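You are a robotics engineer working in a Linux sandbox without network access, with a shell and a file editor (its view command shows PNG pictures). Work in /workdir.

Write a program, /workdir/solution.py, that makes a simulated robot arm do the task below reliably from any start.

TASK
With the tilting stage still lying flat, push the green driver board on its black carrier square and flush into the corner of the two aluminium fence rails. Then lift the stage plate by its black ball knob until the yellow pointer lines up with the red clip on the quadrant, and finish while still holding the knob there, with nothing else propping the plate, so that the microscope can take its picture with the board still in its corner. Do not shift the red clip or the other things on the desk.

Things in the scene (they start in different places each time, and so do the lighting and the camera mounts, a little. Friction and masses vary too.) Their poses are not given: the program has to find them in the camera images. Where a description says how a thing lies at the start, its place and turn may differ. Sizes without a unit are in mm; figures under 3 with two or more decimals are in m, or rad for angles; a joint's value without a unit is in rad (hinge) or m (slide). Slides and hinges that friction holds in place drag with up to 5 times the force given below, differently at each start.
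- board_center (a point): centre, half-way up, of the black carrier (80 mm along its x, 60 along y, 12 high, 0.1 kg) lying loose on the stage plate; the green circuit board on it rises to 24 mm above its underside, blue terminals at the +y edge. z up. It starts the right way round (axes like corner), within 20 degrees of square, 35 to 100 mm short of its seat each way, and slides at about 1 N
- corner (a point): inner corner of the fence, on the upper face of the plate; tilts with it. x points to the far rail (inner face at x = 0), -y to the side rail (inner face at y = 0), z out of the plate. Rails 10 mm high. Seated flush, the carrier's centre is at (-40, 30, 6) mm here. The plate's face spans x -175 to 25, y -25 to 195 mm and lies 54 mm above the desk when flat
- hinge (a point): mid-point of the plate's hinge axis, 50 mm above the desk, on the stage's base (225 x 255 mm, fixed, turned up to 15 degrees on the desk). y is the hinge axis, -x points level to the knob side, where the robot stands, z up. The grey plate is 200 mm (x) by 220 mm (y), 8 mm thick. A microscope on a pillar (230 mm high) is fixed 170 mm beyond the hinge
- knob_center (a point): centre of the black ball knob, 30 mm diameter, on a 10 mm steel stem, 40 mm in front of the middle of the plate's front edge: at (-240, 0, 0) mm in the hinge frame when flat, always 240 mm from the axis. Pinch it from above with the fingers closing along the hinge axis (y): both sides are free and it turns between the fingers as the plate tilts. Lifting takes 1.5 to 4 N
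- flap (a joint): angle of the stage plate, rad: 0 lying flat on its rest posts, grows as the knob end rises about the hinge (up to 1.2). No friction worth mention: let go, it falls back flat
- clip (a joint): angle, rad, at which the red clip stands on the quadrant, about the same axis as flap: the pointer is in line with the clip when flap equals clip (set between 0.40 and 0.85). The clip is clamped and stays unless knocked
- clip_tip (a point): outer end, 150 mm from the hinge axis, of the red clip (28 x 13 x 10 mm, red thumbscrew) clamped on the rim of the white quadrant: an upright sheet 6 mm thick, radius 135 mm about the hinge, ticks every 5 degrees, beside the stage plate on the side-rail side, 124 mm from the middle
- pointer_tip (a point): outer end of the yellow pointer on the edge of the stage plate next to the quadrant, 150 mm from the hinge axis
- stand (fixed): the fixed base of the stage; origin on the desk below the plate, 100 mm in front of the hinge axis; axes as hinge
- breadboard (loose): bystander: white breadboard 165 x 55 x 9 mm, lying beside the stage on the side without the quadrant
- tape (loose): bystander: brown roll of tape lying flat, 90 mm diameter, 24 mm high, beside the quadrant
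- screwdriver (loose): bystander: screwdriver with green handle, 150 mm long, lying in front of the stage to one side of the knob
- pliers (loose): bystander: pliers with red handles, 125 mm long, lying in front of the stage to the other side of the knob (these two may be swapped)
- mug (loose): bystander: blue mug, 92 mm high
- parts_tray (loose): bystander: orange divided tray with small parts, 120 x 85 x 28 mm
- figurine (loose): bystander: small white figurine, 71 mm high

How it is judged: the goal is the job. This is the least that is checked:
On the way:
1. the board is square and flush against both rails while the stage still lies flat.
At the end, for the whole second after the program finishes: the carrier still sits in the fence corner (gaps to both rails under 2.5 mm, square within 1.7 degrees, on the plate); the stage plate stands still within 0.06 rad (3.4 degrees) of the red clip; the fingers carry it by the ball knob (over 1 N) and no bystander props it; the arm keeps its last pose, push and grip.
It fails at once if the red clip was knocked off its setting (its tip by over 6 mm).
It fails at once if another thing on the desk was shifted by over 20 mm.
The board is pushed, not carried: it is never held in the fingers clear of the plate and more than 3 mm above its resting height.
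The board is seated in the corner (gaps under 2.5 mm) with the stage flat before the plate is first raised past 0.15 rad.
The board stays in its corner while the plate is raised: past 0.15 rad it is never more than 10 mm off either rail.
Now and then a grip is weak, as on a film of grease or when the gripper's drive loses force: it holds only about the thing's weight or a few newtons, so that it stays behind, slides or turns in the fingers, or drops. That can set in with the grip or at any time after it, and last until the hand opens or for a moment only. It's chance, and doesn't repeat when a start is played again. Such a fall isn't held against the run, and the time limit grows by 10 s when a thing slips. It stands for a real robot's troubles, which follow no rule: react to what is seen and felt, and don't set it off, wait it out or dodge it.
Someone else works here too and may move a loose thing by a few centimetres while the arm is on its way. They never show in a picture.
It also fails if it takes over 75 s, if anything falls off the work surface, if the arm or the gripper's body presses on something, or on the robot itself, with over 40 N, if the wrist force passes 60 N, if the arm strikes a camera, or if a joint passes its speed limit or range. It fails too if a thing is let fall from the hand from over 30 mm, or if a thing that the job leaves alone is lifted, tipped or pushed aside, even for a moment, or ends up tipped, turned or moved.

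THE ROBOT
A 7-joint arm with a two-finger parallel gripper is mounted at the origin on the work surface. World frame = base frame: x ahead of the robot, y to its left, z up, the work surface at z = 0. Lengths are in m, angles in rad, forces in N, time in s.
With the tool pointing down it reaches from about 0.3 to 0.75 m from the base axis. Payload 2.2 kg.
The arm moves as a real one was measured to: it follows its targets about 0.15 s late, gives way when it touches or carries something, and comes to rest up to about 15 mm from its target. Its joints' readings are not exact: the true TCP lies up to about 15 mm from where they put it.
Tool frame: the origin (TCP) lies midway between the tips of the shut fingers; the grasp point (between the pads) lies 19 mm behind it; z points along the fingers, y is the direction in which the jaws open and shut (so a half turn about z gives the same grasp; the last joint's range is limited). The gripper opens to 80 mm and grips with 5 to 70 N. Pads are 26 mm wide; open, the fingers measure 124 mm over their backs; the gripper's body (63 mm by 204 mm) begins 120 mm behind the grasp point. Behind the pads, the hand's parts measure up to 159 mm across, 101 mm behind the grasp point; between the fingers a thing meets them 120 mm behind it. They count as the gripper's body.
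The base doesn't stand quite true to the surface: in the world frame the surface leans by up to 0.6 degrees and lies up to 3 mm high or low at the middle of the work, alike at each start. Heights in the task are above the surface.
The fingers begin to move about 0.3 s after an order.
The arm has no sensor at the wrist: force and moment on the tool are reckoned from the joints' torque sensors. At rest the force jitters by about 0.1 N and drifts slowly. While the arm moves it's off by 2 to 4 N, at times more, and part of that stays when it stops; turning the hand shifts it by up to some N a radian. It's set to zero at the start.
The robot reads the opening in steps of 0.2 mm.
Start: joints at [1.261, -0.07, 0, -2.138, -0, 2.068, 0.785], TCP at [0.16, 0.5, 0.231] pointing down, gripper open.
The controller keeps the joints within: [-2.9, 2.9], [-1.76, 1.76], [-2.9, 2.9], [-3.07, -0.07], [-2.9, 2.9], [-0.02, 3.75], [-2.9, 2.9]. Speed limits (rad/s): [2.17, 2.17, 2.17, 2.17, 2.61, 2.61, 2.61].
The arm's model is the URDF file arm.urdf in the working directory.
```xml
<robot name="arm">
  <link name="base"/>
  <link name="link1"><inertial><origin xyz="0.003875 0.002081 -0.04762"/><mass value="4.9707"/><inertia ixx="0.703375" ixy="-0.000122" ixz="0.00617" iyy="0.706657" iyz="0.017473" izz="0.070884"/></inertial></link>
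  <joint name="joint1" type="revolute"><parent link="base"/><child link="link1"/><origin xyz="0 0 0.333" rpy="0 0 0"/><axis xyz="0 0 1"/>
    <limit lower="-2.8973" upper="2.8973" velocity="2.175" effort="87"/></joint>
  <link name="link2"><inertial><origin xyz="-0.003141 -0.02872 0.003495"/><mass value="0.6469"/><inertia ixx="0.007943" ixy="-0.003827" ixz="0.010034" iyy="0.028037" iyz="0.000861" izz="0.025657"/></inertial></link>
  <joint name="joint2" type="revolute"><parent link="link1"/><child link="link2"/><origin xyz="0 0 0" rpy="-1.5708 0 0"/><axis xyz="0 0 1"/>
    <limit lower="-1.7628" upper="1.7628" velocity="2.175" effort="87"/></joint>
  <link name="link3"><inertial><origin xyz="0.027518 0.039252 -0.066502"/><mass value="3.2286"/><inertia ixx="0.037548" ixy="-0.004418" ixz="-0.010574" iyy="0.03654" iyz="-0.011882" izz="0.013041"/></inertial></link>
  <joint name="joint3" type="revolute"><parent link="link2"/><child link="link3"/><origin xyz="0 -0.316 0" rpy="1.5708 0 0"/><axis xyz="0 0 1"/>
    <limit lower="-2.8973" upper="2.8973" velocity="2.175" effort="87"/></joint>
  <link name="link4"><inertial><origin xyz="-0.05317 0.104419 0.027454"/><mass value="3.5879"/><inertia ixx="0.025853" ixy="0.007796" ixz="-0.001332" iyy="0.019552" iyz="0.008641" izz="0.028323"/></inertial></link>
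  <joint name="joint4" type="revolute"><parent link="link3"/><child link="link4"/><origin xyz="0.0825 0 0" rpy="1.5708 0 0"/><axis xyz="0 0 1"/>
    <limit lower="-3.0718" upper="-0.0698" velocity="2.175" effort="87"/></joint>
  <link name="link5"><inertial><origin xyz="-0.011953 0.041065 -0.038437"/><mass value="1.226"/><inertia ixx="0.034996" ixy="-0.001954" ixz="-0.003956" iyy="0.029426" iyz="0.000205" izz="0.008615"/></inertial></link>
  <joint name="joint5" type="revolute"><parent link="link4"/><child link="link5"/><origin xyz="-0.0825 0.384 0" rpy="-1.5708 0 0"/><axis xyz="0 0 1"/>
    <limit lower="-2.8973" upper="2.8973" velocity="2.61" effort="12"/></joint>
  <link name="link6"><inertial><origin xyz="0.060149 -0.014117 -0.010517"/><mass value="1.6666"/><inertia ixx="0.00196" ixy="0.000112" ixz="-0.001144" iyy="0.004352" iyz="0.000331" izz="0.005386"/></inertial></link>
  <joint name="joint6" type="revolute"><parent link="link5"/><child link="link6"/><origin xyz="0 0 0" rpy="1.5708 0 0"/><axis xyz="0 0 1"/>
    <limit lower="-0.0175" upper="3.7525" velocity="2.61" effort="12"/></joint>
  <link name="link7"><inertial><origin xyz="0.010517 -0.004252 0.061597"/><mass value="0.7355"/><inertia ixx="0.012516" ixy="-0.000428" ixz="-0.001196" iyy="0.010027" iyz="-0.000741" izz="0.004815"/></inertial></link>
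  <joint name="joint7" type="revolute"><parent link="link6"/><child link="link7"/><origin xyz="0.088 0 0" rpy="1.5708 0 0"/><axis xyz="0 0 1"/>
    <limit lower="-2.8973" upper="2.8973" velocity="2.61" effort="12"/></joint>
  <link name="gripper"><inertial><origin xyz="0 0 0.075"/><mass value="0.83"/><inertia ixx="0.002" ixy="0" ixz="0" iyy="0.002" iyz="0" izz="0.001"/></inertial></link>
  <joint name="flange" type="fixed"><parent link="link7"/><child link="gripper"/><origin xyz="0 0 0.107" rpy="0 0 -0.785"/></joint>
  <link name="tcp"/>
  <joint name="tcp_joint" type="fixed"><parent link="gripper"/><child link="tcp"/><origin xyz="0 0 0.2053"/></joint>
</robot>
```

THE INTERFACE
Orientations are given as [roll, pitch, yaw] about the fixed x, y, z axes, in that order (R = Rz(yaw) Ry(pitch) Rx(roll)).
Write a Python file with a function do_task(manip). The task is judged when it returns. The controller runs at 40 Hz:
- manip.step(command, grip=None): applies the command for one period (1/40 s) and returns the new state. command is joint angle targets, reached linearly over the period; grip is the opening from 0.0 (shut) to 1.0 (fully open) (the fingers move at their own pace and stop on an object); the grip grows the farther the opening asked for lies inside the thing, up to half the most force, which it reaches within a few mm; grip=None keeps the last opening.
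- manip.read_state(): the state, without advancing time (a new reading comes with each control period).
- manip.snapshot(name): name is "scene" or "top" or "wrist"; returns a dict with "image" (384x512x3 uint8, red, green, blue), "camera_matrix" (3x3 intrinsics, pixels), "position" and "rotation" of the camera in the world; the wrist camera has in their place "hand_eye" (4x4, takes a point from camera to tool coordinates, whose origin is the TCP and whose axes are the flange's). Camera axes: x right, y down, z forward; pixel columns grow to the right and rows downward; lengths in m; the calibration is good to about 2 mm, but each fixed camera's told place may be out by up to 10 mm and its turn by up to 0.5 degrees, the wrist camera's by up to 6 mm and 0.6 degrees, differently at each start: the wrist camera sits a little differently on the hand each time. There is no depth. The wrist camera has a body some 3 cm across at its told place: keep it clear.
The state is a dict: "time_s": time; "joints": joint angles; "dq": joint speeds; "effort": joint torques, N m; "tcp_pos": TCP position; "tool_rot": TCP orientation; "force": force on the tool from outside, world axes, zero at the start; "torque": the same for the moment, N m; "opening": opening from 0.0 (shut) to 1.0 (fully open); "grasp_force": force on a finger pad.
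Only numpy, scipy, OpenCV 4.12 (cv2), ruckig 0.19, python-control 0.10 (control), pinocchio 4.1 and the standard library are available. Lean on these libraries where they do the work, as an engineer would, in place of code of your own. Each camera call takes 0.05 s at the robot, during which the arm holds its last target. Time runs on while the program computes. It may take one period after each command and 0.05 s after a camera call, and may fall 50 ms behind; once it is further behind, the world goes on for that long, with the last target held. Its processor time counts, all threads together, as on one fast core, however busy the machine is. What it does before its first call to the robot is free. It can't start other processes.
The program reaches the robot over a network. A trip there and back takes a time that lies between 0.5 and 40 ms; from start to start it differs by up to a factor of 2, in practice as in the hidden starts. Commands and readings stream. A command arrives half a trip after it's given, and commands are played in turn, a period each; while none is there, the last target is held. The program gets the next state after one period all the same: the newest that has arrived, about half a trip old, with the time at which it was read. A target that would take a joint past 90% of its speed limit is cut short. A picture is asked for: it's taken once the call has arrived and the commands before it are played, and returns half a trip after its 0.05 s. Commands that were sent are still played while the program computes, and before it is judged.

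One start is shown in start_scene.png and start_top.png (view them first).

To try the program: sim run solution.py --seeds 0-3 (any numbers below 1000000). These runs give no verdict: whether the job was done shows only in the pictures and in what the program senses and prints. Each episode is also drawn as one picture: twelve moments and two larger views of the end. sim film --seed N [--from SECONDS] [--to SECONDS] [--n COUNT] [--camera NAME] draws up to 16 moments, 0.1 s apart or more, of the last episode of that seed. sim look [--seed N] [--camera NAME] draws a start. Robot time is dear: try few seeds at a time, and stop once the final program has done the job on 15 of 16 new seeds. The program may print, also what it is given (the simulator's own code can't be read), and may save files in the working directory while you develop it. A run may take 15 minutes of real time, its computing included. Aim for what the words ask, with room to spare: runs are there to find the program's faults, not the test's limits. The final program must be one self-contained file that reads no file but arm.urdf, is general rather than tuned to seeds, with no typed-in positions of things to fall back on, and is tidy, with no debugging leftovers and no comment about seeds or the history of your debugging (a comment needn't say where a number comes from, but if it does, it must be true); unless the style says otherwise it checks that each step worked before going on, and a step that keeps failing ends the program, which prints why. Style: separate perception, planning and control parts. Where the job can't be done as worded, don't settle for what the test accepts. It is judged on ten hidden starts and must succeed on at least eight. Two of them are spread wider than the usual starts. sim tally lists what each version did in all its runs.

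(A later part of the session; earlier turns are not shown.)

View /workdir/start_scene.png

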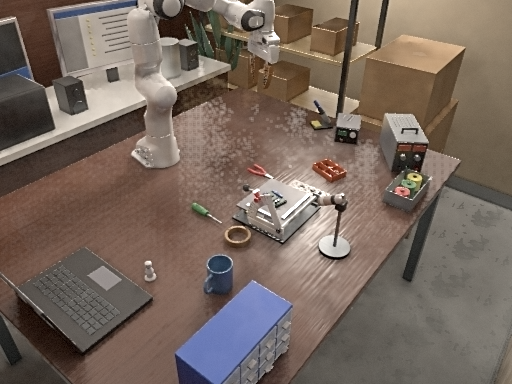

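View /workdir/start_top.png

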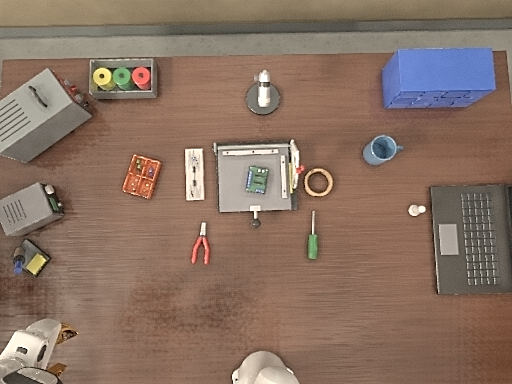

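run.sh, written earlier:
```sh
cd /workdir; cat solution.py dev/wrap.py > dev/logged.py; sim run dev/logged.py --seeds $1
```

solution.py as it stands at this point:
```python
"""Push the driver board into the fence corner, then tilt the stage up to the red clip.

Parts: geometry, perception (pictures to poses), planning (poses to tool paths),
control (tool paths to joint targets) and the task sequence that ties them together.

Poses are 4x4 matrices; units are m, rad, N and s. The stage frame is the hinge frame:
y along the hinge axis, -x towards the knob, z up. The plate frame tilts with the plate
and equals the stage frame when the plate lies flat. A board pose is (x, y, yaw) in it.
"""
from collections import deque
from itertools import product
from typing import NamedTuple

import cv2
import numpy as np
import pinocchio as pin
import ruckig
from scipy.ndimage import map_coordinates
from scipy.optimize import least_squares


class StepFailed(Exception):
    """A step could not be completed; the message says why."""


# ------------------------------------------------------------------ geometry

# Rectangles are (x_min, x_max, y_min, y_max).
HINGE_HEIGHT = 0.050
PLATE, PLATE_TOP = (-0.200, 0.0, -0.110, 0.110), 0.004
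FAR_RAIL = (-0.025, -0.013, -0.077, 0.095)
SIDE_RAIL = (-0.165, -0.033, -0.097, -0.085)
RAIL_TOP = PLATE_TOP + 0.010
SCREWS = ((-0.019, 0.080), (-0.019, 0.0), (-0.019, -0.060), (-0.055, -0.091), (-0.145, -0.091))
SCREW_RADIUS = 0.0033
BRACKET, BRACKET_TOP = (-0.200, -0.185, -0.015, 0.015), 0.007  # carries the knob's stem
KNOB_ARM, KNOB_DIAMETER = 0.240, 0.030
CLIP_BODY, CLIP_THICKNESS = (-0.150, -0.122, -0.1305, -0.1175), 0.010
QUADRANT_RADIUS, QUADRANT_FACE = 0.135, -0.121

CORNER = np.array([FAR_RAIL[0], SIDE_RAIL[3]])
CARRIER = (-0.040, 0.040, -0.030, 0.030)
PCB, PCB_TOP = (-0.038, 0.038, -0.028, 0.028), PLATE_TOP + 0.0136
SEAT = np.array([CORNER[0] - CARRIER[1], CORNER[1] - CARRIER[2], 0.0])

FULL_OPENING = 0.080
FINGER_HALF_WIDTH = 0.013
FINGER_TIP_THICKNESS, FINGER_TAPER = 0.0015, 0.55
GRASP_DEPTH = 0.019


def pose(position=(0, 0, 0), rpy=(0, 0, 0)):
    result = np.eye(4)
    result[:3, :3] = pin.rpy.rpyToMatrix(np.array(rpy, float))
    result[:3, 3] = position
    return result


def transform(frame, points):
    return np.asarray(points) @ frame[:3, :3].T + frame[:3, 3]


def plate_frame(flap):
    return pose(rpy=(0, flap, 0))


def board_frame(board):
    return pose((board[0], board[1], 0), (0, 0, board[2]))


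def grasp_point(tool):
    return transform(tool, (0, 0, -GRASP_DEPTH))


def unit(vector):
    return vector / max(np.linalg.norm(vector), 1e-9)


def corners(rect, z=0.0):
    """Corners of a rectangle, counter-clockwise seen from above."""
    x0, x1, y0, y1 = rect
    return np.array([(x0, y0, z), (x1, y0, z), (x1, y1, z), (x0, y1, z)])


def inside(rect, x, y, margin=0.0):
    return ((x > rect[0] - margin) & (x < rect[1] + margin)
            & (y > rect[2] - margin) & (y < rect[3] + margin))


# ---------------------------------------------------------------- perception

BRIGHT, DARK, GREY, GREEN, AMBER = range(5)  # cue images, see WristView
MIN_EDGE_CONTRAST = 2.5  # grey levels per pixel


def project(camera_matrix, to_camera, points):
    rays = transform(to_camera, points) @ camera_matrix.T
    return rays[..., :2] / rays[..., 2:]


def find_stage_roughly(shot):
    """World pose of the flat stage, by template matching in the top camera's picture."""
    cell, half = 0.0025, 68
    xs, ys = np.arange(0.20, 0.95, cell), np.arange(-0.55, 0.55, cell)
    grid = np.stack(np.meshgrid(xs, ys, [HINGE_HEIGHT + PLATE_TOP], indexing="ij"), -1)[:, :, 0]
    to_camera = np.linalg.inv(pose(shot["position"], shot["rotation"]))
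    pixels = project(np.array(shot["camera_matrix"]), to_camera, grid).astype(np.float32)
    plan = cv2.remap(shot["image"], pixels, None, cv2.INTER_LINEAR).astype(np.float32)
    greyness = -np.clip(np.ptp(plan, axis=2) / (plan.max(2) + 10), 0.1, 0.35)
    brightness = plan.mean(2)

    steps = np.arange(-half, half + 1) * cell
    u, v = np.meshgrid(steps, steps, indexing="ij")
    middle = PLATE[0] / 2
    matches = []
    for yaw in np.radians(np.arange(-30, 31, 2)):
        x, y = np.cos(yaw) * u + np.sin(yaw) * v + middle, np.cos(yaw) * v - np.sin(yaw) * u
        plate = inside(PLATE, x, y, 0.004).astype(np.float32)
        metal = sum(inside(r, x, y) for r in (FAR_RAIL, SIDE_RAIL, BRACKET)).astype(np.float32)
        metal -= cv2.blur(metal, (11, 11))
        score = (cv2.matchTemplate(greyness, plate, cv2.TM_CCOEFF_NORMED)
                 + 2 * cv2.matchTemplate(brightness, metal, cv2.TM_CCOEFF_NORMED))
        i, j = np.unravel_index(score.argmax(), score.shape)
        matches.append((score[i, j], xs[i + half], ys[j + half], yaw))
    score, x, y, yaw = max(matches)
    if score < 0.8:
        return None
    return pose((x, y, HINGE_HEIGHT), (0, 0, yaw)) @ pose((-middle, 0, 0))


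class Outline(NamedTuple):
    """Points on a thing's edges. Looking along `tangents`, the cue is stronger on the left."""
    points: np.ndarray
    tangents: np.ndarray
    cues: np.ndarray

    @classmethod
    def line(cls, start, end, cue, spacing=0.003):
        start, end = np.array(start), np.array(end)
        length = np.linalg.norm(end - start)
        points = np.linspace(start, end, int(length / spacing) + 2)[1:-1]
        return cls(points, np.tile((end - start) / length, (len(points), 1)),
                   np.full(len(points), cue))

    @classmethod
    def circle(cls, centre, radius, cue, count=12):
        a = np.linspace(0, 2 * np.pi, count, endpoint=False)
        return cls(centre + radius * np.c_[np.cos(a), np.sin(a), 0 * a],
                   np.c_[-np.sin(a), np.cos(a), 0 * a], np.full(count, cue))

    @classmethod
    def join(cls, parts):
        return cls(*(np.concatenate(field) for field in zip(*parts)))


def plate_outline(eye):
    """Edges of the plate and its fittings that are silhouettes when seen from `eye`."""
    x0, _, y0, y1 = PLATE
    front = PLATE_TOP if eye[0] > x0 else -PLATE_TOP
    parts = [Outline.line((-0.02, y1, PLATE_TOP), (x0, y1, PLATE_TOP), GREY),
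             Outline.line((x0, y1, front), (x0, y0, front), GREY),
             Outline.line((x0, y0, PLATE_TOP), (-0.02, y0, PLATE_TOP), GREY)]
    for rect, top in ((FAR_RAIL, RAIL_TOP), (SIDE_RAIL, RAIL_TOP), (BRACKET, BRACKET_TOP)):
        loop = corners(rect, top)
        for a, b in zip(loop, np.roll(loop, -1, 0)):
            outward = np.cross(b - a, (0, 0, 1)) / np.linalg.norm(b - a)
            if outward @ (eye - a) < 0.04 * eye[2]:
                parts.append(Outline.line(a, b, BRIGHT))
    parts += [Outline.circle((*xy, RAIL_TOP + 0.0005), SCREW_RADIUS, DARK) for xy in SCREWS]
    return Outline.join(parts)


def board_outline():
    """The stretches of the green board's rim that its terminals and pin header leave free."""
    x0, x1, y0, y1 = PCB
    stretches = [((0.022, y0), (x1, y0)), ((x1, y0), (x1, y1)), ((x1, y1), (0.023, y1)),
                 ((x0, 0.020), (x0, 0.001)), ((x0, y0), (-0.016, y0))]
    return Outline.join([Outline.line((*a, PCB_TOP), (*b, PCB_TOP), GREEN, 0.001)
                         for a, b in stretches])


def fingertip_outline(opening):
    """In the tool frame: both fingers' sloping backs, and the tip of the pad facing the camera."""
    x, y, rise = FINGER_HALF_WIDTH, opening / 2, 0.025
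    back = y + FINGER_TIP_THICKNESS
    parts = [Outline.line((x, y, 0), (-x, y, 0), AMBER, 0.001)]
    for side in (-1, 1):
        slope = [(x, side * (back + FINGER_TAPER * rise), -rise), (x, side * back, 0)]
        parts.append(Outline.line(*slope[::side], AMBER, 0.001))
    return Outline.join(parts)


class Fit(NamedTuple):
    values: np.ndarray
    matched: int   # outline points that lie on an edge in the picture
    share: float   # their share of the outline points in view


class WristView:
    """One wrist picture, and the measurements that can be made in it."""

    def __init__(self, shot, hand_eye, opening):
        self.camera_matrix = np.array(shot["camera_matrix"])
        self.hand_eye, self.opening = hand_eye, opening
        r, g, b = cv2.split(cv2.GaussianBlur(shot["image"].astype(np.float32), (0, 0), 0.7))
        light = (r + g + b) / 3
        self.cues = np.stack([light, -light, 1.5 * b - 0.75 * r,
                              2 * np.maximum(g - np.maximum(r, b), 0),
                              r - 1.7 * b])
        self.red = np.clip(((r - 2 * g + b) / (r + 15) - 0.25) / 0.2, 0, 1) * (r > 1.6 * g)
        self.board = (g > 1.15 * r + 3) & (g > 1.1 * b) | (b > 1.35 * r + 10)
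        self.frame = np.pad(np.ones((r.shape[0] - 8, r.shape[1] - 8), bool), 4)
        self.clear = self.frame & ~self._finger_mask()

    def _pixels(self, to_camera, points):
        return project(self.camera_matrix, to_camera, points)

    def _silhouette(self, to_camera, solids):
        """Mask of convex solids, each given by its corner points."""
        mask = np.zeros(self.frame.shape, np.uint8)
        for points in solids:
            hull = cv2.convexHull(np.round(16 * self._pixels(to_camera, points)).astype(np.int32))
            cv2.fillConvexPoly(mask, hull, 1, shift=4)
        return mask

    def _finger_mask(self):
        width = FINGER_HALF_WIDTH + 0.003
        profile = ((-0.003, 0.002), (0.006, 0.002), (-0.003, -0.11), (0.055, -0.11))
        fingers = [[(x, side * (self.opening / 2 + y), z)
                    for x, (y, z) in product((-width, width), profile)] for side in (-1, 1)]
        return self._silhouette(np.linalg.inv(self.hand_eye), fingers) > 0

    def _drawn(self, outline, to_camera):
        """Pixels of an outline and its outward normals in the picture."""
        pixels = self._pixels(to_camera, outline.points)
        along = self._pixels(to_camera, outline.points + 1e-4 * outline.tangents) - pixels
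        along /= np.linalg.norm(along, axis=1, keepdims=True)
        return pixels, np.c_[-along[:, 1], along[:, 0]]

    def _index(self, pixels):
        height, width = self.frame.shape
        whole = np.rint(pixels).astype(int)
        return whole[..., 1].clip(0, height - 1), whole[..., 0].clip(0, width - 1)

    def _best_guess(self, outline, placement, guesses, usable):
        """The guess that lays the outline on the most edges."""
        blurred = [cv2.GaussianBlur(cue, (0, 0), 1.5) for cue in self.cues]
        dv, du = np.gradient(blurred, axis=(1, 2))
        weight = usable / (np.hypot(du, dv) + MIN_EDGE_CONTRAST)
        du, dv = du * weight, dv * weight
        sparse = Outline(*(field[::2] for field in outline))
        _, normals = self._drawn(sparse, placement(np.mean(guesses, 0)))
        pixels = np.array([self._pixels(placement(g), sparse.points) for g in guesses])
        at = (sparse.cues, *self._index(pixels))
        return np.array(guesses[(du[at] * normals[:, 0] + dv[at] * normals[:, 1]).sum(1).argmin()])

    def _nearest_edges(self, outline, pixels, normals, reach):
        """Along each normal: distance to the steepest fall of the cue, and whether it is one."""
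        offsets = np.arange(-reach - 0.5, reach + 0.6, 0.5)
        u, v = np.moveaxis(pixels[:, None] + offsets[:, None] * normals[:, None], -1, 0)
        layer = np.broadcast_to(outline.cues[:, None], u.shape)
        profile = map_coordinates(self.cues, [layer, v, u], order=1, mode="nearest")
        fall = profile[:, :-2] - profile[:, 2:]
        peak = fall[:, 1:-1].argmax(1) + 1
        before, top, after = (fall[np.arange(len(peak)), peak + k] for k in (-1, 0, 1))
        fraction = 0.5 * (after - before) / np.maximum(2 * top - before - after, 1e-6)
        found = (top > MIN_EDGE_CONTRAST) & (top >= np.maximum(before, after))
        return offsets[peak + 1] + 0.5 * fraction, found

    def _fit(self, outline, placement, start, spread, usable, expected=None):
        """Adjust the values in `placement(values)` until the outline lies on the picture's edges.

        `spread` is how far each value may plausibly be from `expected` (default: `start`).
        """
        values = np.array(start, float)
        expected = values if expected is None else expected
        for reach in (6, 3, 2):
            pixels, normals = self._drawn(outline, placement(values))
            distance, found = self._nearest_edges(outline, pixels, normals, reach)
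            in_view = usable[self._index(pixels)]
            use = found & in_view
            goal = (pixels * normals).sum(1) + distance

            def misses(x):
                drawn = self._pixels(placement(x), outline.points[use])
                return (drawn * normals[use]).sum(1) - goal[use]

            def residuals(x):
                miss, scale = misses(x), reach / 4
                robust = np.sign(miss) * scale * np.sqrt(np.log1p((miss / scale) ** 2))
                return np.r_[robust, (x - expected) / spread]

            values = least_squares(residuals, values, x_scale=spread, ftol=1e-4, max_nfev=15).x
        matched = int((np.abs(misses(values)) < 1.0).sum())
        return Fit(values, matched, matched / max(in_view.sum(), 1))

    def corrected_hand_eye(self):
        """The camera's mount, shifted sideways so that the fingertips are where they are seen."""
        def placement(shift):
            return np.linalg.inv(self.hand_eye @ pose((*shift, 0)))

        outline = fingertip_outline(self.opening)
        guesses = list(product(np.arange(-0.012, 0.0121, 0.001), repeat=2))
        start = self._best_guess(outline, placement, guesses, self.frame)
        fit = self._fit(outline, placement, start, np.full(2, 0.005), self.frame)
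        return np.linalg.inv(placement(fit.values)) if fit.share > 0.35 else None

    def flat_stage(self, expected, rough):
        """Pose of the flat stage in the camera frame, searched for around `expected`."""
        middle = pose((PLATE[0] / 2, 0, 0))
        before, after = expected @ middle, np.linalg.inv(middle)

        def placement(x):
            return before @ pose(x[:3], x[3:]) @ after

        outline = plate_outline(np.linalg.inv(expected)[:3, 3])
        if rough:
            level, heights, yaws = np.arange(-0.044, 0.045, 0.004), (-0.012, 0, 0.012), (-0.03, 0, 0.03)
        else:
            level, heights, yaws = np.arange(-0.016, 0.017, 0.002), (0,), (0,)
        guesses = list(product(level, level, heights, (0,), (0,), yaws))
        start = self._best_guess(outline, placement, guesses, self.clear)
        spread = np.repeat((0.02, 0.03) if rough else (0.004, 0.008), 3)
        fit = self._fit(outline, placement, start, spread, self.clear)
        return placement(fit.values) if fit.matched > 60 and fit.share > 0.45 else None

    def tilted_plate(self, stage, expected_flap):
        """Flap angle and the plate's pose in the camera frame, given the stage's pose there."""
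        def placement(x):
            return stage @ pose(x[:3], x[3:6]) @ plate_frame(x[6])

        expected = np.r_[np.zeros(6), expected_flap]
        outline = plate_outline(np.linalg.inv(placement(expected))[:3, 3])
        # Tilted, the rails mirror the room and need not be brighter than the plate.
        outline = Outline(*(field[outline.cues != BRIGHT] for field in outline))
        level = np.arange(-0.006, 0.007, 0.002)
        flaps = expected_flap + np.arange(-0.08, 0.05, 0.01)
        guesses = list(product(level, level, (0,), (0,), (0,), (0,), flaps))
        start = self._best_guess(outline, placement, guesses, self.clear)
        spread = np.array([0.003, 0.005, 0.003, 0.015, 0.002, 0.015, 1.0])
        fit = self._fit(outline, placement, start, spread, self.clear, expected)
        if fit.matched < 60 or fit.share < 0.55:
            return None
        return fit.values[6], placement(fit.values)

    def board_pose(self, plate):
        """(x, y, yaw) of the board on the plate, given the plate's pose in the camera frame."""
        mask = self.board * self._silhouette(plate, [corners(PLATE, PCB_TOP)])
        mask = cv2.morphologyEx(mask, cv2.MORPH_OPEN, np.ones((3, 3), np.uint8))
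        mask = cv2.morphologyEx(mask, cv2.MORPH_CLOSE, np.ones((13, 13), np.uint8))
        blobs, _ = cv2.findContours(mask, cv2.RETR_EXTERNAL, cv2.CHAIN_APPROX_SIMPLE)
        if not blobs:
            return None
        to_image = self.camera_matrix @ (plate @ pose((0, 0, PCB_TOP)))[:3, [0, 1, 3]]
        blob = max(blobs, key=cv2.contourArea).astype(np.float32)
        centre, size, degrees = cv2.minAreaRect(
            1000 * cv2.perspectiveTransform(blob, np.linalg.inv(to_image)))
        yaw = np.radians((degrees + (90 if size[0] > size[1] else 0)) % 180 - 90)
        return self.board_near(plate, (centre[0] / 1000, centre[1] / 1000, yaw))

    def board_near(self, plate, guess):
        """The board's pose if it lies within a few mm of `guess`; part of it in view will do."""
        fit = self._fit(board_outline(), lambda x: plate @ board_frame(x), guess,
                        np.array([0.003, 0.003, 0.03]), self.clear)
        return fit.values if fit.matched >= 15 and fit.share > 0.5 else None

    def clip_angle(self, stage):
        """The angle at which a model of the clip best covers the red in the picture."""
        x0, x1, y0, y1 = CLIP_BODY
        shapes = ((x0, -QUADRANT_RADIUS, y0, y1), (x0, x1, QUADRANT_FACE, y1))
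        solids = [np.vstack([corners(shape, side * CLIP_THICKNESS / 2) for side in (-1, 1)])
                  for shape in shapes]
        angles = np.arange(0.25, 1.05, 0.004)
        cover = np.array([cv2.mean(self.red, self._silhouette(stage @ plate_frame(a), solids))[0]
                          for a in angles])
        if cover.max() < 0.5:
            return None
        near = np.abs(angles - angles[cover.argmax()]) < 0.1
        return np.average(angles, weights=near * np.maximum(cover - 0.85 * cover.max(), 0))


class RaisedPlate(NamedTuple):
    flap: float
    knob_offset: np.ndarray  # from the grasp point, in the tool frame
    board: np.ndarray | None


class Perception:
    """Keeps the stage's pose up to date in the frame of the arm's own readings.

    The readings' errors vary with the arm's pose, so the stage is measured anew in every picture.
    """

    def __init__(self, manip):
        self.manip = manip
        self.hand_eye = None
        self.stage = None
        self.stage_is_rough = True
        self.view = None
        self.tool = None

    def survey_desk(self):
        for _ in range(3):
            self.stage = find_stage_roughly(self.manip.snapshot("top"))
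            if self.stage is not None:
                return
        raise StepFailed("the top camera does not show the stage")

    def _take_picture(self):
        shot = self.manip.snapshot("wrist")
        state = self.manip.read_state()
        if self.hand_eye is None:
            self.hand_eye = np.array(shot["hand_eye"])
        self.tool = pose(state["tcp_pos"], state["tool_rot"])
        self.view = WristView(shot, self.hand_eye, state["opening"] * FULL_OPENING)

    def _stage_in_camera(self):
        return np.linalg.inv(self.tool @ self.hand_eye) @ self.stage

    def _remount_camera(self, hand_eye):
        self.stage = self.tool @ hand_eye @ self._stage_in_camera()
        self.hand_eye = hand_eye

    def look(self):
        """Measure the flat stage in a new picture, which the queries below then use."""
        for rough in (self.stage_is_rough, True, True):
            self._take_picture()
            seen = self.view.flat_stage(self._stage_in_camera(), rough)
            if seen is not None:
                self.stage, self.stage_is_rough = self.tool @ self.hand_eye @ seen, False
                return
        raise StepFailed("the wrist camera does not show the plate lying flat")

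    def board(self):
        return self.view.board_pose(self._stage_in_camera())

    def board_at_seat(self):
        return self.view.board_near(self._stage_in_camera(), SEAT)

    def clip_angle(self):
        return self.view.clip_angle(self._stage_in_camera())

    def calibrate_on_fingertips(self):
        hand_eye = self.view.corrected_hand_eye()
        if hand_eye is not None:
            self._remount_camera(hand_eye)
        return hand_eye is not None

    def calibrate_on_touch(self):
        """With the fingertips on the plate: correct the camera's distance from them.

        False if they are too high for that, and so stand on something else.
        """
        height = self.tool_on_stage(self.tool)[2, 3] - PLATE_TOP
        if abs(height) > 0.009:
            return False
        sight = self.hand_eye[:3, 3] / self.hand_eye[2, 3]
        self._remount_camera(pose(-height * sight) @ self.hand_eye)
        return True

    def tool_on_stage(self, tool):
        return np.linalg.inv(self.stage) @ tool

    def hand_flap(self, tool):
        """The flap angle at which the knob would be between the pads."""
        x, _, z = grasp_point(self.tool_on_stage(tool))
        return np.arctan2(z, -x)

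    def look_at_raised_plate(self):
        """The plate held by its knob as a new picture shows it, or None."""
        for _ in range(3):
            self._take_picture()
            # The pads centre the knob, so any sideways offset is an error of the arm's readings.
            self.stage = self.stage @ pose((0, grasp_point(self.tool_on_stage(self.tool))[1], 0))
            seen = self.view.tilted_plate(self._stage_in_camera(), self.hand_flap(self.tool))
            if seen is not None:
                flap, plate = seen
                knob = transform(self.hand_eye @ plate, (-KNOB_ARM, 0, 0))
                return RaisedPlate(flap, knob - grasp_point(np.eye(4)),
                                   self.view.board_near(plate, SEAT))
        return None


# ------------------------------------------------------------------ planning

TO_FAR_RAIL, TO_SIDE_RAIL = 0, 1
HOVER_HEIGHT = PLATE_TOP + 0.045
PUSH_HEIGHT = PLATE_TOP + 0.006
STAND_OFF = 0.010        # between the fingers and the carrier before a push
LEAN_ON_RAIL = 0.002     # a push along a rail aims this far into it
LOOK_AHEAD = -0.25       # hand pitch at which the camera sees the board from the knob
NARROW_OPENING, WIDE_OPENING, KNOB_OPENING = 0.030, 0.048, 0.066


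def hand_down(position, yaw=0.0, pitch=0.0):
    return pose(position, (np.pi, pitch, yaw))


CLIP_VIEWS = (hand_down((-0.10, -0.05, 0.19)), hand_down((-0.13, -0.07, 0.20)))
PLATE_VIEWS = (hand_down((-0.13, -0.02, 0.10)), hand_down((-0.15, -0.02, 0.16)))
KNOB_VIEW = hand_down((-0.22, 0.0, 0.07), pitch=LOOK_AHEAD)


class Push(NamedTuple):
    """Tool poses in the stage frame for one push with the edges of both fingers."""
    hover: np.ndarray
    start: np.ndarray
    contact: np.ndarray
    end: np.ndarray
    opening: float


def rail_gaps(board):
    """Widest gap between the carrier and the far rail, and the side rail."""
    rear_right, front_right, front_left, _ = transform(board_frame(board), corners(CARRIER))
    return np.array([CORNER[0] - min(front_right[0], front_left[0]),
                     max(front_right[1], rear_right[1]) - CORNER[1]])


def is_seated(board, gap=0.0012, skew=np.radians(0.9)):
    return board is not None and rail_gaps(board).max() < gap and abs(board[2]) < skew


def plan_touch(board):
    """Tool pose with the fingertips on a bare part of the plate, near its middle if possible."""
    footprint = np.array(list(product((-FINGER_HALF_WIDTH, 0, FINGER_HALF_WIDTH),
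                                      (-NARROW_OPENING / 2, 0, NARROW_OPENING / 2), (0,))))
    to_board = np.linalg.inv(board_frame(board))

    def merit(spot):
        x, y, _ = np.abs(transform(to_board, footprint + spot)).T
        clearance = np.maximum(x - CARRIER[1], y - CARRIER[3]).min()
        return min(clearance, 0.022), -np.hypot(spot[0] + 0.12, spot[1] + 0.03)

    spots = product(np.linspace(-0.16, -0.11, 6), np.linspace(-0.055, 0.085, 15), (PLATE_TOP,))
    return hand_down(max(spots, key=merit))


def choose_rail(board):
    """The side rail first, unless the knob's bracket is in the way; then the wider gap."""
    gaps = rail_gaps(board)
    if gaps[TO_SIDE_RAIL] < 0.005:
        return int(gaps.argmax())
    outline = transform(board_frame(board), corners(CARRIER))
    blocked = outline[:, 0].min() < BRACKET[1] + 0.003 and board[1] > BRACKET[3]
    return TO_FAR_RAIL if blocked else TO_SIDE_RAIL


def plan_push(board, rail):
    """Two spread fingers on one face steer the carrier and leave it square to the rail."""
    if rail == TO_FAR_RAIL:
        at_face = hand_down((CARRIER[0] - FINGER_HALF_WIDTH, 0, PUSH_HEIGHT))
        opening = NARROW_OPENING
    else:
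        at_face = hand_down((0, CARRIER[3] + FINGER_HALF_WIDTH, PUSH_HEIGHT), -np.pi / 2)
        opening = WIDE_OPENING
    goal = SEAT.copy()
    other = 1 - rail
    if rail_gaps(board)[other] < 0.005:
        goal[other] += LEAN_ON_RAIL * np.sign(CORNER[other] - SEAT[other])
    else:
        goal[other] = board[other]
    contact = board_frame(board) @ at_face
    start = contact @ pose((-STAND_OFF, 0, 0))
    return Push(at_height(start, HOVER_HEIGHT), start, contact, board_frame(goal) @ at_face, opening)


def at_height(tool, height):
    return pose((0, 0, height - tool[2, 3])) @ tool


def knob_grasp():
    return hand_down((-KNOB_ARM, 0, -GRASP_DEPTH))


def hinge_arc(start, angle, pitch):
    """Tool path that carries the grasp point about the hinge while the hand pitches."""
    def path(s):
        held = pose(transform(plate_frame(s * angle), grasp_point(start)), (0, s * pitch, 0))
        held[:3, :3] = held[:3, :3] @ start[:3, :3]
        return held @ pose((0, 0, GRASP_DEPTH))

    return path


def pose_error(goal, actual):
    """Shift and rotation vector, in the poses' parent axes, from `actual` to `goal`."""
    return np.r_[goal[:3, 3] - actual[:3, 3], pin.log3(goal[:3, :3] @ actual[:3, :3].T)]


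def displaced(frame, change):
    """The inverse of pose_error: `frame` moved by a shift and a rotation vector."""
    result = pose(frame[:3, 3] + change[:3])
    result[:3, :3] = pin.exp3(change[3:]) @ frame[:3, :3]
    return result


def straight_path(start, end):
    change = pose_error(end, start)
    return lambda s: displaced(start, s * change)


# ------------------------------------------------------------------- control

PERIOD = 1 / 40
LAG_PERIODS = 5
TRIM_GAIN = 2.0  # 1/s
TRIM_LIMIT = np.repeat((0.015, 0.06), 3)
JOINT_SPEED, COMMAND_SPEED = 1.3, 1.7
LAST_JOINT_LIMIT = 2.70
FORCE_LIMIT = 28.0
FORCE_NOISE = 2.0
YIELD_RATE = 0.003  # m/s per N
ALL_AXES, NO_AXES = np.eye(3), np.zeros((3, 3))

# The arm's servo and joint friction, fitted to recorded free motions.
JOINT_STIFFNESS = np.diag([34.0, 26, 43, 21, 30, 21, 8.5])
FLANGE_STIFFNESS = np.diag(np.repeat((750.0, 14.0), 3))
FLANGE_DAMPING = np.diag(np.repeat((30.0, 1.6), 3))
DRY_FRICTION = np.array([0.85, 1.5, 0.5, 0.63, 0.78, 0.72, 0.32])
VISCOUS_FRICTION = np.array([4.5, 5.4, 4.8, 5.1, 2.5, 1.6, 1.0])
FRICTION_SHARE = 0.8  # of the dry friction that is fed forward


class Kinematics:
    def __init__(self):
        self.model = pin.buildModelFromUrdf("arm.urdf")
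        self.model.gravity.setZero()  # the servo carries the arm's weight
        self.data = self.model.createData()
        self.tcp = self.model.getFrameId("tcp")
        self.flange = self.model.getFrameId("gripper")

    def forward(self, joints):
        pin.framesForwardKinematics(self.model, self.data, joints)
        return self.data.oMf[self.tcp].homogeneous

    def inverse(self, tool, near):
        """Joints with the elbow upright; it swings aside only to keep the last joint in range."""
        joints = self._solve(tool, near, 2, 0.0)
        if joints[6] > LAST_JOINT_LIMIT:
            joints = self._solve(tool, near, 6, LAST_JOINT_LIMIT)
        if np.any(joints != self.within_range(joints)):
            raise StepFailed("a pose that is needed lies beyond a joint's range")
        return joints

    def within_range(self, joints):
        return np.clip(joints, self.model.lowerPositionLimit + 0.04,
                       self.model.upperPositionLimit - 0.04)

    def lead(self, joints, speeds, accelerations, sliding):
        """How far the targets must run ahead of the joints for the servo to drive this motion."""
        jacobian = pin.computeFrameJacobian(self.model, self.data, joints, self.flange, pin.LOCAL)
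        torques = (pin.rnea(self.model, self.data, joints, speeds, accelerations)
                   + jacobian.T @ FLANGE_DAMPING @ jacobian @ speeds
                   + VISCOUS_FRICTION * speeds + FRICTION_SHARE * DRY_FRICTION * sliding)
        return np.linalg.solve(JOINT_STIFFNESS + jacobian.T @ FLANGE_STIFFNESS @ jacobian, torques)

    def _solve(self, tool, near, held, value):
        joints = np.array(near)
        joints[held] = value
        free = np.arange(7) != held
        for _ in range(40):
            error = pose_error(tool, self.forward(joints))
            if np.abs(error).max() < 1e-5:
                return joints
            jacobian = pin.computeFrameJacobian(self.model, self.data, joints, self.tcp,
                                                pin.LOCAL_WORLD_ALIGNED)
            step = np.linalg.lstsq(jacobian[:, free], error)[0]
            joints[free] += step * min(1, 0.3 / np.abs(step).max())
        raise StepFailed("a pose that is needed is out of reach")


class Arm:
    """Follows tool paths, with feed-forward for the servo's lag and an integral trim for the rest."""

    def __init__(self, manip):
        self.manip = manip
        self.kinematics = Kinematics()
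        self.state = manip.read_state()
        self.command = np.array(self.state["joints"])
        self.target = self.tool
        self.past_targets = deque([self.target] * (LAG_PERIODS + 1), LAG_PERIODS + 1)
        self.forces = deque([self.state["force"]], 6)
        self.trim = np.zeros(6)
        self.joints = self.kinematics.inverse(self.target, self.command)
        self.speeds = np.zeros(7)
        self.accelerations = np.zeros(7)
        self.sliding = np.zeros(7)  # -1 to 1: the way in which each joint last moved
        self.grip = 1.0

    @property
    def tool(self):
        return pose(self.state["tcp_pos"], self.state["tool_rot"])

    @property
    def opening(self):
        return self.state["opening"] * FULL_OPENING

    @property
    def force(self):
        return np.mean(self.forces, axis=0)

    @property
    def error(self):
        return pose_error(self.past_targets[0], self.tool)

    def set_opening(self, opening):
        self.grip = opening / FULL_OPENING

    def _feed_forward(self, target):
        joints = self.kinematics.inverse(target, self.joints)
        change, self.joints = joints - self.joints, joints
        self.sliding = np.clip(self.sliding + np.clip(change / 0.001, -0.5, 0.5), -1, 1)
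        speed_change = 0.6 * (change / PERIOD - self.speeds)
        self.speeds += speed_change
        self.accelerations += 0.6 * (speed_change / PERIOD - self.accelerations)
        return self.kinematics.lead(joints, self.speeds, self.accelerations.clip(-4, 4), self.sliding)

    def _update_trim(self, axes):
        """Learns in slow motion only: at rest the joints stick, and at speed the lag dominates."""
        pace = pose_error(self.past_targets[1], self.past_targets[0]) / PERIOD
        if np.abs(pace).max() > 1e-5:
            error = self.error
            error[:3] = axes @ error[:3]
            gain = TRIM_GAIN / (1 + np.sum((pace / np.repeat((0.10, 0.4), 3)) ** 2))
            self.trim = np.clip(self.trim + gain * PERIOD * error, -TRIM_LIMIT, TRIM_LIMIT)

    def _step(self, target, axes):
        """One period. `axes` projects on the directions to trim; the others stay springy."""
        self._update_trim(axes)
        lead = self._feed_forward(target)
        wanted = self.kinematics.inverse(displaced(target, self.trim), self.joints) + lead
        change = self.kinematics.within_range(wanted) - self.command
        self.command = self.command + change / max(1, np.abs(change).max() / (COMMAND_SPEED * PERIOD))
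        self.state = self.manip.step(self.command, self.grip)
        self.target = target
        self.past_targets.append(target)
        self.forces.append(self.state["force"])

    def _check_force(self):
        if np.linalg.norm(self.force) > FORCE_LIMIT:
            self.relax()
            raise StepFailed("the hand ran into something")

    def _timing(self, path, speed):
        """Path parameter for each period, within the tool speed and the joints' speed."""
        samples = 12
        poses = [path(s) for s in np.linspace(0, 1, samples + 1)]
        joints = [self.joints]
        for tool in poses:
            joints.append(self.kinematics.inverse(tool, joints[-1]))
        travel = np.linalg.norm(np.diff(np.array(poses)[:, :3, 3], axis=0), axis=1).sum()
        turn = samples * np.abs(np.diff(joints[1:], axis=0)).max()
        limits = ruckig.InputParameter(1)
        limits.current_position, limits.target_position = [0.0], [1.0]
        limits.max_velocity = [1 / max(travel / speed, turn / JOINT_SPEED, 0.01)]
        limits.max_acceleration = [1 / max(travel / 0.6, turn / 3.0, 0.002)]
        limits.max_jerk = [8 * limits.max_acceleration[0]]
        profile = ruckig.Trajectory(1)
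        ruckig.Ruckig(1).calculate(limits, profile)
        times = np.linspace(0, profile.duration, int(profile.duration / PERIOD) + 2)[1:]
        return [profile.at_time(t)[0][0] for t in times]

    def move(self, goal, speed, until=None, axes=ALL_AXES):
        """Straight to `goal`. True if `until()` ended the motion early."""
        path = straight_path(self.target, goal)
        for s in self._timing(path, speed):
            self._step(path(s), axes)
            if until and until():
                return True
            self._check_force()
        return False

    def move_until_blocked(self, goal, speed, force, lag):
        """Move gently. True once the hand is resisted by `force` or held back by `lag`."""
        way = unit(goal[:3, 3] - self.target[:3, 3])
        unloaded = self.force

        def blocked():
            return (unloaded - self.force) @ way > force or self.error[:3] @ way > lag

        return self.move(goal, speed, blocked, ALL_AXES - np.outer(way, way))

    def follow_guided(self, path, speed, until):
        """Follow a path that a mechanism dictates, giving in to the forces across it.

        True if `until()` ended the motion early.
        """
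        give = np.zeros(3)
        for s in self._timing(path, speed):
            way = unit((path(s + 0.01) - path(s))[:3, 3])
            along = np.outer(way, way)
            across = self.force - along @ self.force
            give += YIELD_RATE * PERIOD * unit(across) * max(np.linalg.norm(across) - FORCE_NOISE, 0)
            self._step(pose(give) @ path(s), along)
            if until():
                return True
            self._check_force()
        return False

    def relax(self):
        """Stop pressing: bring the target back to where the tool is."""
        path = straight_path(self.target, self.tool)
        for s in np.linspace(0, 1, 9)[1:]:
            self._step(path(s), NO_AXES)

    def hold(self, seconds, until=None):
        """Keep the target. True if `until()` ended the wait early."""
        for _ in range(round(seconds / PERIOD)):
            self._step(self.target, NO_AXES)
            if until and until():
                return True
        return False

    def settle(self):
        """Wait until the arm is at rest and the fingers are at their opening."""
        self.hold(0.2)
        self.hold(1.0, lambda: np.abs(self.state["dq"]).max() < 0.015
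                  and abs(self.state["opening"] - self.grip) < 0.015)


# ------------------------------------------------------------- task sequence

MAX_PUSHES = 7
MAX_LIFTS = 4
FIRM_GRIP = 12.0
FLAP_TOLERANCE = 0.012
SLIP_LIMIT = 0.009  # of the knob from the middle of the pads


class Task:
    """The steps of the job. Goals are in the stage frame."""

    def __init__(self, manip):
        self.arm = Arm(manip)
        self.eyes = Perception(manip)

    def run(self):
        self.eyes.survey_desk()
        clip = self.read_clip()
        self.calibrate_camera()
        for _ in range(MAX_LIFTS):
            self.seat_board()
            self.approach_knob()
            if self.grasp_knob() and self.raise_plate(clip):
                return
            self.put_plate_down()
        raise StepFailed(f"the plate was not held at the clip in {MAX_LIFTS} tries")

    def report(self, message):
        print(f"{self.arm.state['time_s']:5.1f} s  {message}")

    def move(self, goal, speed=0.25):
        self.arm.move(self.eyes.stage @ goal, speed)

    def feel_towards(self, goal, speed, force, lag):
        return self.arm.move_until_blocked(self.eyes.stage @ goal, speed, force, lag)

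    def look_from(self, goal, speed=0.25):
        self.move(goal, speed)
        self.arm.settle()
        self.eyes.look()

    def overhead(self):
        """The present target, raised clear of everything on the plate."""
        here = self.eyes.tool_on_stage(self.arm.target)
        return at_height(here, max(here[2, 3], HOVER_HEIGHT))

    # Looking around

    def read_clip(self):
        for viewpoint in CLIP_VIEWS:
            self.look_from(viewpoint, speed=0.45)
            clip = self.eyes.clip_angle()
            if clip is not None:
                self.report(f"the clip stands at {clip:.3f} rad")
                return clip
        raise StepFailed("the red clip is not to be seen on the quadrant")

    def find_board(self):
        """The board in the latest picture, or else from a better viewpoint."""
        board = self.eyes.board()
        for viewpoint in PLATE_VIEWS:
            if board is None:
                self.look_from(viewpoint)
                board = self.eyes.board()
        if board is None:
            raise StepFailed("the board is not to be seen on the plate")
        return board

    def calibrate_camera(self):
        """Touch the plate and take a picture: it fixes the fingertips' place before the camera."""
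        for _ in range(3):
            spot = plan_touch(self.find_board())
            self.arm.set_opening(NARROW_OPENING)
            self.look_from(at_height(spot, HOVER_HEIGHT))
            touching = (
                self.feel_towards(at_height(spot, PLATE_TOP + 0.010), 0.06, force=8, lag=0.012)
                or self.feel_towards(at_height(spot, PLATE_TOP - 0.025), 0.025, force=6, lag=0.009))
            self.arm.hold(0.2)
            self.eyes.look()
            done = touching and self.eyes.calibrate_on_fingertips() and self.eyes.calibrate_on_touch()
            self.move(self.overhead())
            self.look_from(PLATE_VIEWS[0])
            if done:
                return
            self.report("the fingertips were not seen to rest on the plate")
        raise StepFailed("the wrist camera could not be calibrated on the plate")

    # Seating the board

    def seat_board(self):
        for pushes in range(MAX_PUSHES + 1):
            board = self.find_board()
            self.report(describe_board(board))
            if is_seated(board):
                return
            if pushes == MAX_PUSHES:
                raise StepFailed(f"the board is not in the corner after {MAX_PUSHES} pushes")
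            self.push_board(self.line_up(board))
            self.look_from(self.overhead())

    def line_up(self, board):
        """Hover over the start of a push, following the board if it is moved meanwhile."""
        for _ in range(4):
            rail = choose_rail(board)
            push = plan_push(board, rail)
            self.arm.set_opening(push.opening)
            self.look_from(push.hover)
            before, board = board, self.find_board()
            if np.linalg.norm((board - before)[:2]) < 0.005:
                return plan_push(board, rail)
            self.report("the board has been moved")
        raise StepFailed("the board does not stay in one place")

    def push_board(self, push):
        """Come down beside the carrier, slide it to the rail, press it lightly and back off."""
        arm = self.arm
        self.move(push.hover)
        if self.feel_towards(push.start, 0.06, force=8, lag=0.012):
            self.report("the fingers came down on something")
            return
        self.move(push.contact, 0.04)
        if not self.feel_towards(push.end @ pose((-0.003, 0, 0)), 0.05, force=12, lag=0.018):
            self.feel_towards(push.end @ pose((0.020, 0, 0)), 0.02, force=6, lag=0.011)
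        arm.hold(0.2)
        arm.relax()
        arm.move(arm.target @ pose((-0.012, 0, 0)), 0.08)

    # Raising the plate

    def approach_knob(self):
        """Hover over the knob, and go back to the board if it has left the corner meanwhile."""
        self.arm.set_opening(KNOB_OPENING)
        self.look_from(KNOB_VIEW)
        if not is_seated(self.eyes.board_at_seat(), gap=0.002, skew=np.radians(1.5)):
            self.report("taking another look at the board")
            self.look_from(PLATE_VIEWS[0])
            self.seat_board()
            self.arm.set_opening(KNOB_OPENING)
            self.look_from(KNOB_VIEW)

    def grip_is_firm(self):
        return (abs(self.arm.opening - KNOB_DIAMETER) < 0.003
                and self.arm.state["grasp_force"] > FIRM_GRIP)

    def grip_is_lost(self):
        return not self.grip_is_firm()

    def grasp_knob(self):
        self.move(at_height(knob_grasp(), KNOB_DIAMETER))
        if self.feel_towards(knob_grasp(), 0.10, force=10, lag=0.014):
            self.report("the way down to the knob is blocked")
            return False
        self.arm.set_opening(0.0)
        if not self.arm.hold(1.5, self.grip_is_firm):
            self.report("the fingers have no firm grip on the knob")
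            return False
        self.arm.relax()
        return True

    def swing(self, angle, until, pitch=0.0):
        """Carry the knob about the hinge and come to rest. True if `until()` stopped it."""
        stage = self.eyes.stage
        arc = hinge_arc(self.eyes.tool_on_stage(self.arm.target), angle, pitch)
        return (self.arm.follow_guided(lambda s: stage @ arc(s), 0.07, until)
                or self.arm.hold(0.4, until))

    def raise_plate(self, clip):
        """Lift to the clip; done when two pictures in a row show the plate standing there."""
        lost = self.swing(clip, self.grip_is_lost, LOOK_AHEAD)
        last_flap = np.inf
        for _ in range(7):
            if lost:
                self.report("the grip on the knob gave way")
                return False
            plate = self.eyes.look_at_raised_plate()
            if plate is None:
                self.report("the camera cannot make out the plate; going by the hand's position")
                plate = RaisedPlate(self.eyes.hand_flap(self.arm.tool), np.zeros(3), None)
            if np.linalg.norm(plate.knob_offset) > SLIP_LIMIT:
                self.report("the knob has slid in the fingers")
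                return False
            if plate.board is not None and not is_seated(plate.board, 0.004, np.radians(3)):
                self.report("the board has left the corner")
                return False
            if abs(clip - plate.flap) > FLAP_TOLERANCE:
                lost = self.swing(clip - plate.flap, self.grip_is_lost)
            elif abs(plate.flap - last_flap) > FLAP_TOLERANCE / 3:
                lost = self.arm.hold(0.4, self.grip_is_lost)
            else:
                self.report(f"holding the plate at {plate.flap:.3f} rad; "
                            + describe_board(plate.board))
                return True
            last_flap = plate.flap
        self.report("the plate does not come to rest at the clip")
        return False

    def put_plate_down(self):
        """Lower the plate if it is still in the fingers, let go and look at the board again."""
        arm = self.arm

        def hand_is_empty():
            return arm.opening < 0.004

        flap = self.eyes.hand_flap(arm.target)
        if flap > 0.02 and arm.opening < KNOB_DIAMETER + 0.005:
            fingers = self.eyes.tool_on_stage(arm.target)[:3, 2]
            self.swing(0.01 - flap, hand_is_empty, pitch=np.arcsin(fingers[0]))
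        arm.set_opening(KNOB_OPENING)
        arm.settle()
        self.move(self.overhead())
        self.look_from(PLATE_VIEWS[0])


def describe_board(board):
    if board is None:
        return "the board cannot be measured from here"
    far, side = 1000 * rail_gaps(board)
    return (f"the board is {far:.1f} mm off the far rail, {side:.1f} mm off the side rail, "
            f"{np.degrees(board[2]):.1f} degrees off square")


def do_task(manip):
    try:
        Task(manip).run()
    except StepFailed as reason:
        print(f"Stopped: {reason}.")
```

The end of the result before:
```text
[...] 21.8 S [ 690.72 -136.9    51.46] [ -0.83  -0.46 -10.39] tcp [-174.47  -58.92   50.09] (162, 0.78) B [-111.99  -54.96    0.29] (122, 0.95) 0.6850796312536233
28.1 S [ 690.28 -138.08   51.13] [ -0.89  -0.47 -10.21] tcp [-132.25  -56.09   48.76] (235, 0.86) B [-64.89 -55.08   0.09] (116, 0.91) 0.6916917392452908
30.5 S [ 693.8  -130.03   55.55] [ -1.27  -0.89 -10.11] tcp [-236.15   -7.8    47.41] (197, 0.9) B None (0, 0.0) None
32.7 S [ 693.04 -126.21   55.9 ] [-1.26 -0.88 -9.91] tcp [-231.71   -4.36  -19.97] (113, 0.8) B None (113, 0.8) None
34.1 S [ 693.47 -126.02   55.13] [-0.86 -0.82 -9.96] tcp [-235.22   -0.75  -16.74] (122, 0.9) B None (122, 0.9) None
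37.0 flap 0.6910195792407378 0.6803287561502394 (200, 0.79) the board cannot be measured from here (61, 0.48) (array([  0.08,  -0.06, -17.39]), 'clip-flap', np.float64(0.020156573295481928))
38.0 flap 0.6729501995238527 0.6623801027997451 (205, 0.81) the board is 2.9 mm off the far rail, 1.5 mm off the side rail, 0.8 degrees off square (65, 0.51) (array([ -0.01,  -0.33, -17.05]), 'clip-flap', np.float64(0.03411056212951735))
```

```bash
cd /workdir; python3 - <<'E'
s=open('solution.py').read()
def rep(a,b):
    global s
    assert s.count(a)==1,a
    s=s.replace(a,b)
rep('def fingertip_outline','''def carrier_foot_outline():
    """The carrier's two free bottom edges, which stay in view when the plate is raised."""
    rear_right, _, front_left, rear_left = corners(CARRIER, PLATE_TOP)
    return Outline.join([Outline.line(front_left, rear_left, DARK, 0.002),
                         Outline.line(rear_left, rear_right, DARK, 0.002)])


def fingertip_outline''')
rep('def board_near(self, plate, guess):','def board_near(self, plate, guess, outline):')
rep('self._fit(board_outline(), lambda','self._fit(outline, lambda')
rep('centre[1] / 1000, yaw))','centre[1] / 1000, yaw), board_outline())')
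rep('self._stage_in_camera(), SEAT)','self._stage_in_camera(), SEAT, board_outline())')
rep('board_near(plate, SEAT)','board_near(plate, SEAT, carrier_foot_outline())')
open('solution.py','w').write(s)
E
sed -i 's/r\[1\],SEAT)/r[1],SEAT,carrier_foot_outline())/' dev/show.py; python3 dev/show.py data/r_695_-135.pkl | tail -2; sh dev/run.sh 3-5
```

```text
37.0 flap 0.6910195792407378 0.6803287561502394 (200, 0.79) the board is -0.2 mm off the far rail, -3.3 mm off the side rail, 0.0 degrees off square (64, 0.91) (array([  0.08,  -0.06, -17.39]), 'clip-flap', np.float64(0.020156573295481928))
38.0 flap 0.6729501995238527 0.6623801027997451 (205, 0.81) the board is -0.1 mm off the far rail, -3.3 mm off the side rail, 0.1 degrees off square (64, 0.91) (array([ -0.01,  -0.33, -17.05]), 'clip-flap', np.float64(0.03411056212951735))
seed 3: ran (56.27 s, 0.4 s of it while the program computed)
  peaks (forces smoothed over 0.04 s; joint_speed as a share of its limit): {'wrist_N': 9.25, 'joint_speed': 0.54}
  printed:
      3.2 s  the clip stands at 0.707 rad
      8.7 s  the board is 69.0 mm off the far rail, 74.8 mm off the side rail, -12.5 degrees off square
     16.8 s  the board is 60.5 mm off the far rail, -0.3 mm off the side rail, 0.0 degrees off square
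     24.8 s  the board is -0.5 mm off the far rail, 0.7 mm off the side rail, 0.5 degrees off square
     29.4 s  the fingers have no firm grip on the knob
     32.3 s  the board is -0.4 mm off the far rail, 0.9 mm off the side rail, 0.4 degrees off square
     36.8 s  the fingers have no firm grip on the knob
     39.7 s  the board is -0.5 mm off the far rail, 0.8 mm off the side rail, 0.4 degrees off square
     44.3 s  the fingers have no firm grip on the knob
     47.2 s  the board is -0.5 mm off the far rail, 0.8 mm off the side rail, 0.4 degrees off square
     51.8 s  the fingers have no firm grip on the knob
    Traceback (most recent call last):
      File "/workdir/dev/logged.py", line 1071, in do_task
        try: m.task.run()
             ~~~~~~~~~~^^
      File "/workdir/dev/logged.py", line 855, in run
        raise StepFailed(f"the plate was not held at the clip in {MAX_LIFTS} tries")
    program.StepFailed: the plate was not held at the clip in 4 tries
    
    HE [0.3348 0.4883 4.1329]
    data/r_699_-136.pkl
seed 4: ran (55.76 s, 0.47 s of it while the program computed)
  peaks (forces smoothed over 0.04 s; joint_speed as a share of its limit): {'wrist_N': 8.3, 'joint_speed': 0.53}
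  printed:
      2.9 s  the clip stands at 0.753 rad
      8.2 s  the board is 53.4 mm off the far rail, 71.0 mm off the side rail, -11.7 degrees off square
     17.0 s  the board is 45.7 mm off the far rail, -0.4 mm off the side rail, -0.0 degrees off square
     24.6 s  the board is -0.2 mm off the far rail, 0.5 mm off the side rail, 0.3 degrees off square
     29.0 s  the fingers have no firm grip on the knob
     31.9 s  the board is -0.2 mm off the far rail, 0.9 mm off the side rail, 0.4 degrees off square
     36.4 s  the fingers have no firm grip on the knob
     39.3 s  the board is -0.2 mm off the far rail, 1.1 mm off the side rail, 0.6 degrees off square
     43.9 s  the fingers have no firm grip on the knob
     46.8 s  the board is -0.2 mm off the far rail, 0.9 mm off the side rail, 0.4 degrees off square
     51.3 s  the fingers have no firm grip on the knob
    Traceback (most recent call last):
      File "/workdir/dev/logged.py", line 1071, in do_task
        try: m.task.run()
             ~~~~~~~~~~^^
      File "/workdir/dev/logged.py", line 855, in run
        raise StepFailed(f"the plate was not held at the clip in {MAX_LIFTS} tries")
    program.StepFailed: the plate was not held at the clip in 4 tries
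    
    HE [-0.0166  0.3994 -2.5238]
    data/r_695_-55.pkl
seed 5: ran (65.87 s, 0.49 s of it while the program computed)
  peaks (forces smoothed over 0.04 s; joint_speed as a share of its limit): {'wrist_N': 9.25, 'joint_speed': 0.68}
  printed:
      2.9 s  the clip stands at 0.772 rad
      8.5 s  the board is 73.3 mm off the far rail, 75.6 mm off the side rail, -16.9 degrees off square
     19.3 s  the board is 64.0 mm off the far rail, -0.2 mm off the side rail, 0.1 degrees off square
     27.1 s  the board is -0.7 mm off the far rail, 2.1 mm off the side rail, 0.1 degrees off square
     33.6 s  the board is -0.2 mm off the far rail, -0.2 mm off the side rail, 0.1 degrees off square
     39.1 s  the fingers have no firm grip on the knob
     42.0 s  the board is 0.2 mm off the far rail, 0.7 mm off the side rail, 0.8 degrees off square
     46.5 s  the fingers have no firm grip on the knob
     49.5 s  the board is 0.0 mm off the far rail, 0.6 mm off the side rail, 0.8 degrees off square
     54.0 s  the fingers have no firm grip on the knob
     56.9 s  the board is -0.2 mm off the far rail, 0.2 mm off the side rail, 0.4 degrees off square
     61.4 s  the fingers have no firm grip on the knob
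    Traceback (most recent call last):
      File "/workdir/dev/logged.py", line 1071, in do_task
        try: m.task.run()
             ~~~~~~~~~~^^
      File "/workdir/dev/logged.py", line 855, in run
        raise StepFailed(f"the plate was not held at the clip in {MAX_LIFTS} tries")
    program.StepFailed: the plate was not held at the clip in 4 tries
    
    HE [-2.9642 -0.7143 -0.8869]
    data/r_714_-5.pkl
seed 3 drawn, picture: /workdir/pics/film_7_3.png
seed 4 drawn, picture: /workdir/pics/film_7_4.png
seed 5 drawn, picture: /workdir/pics/film_7_5.png
3 run
```

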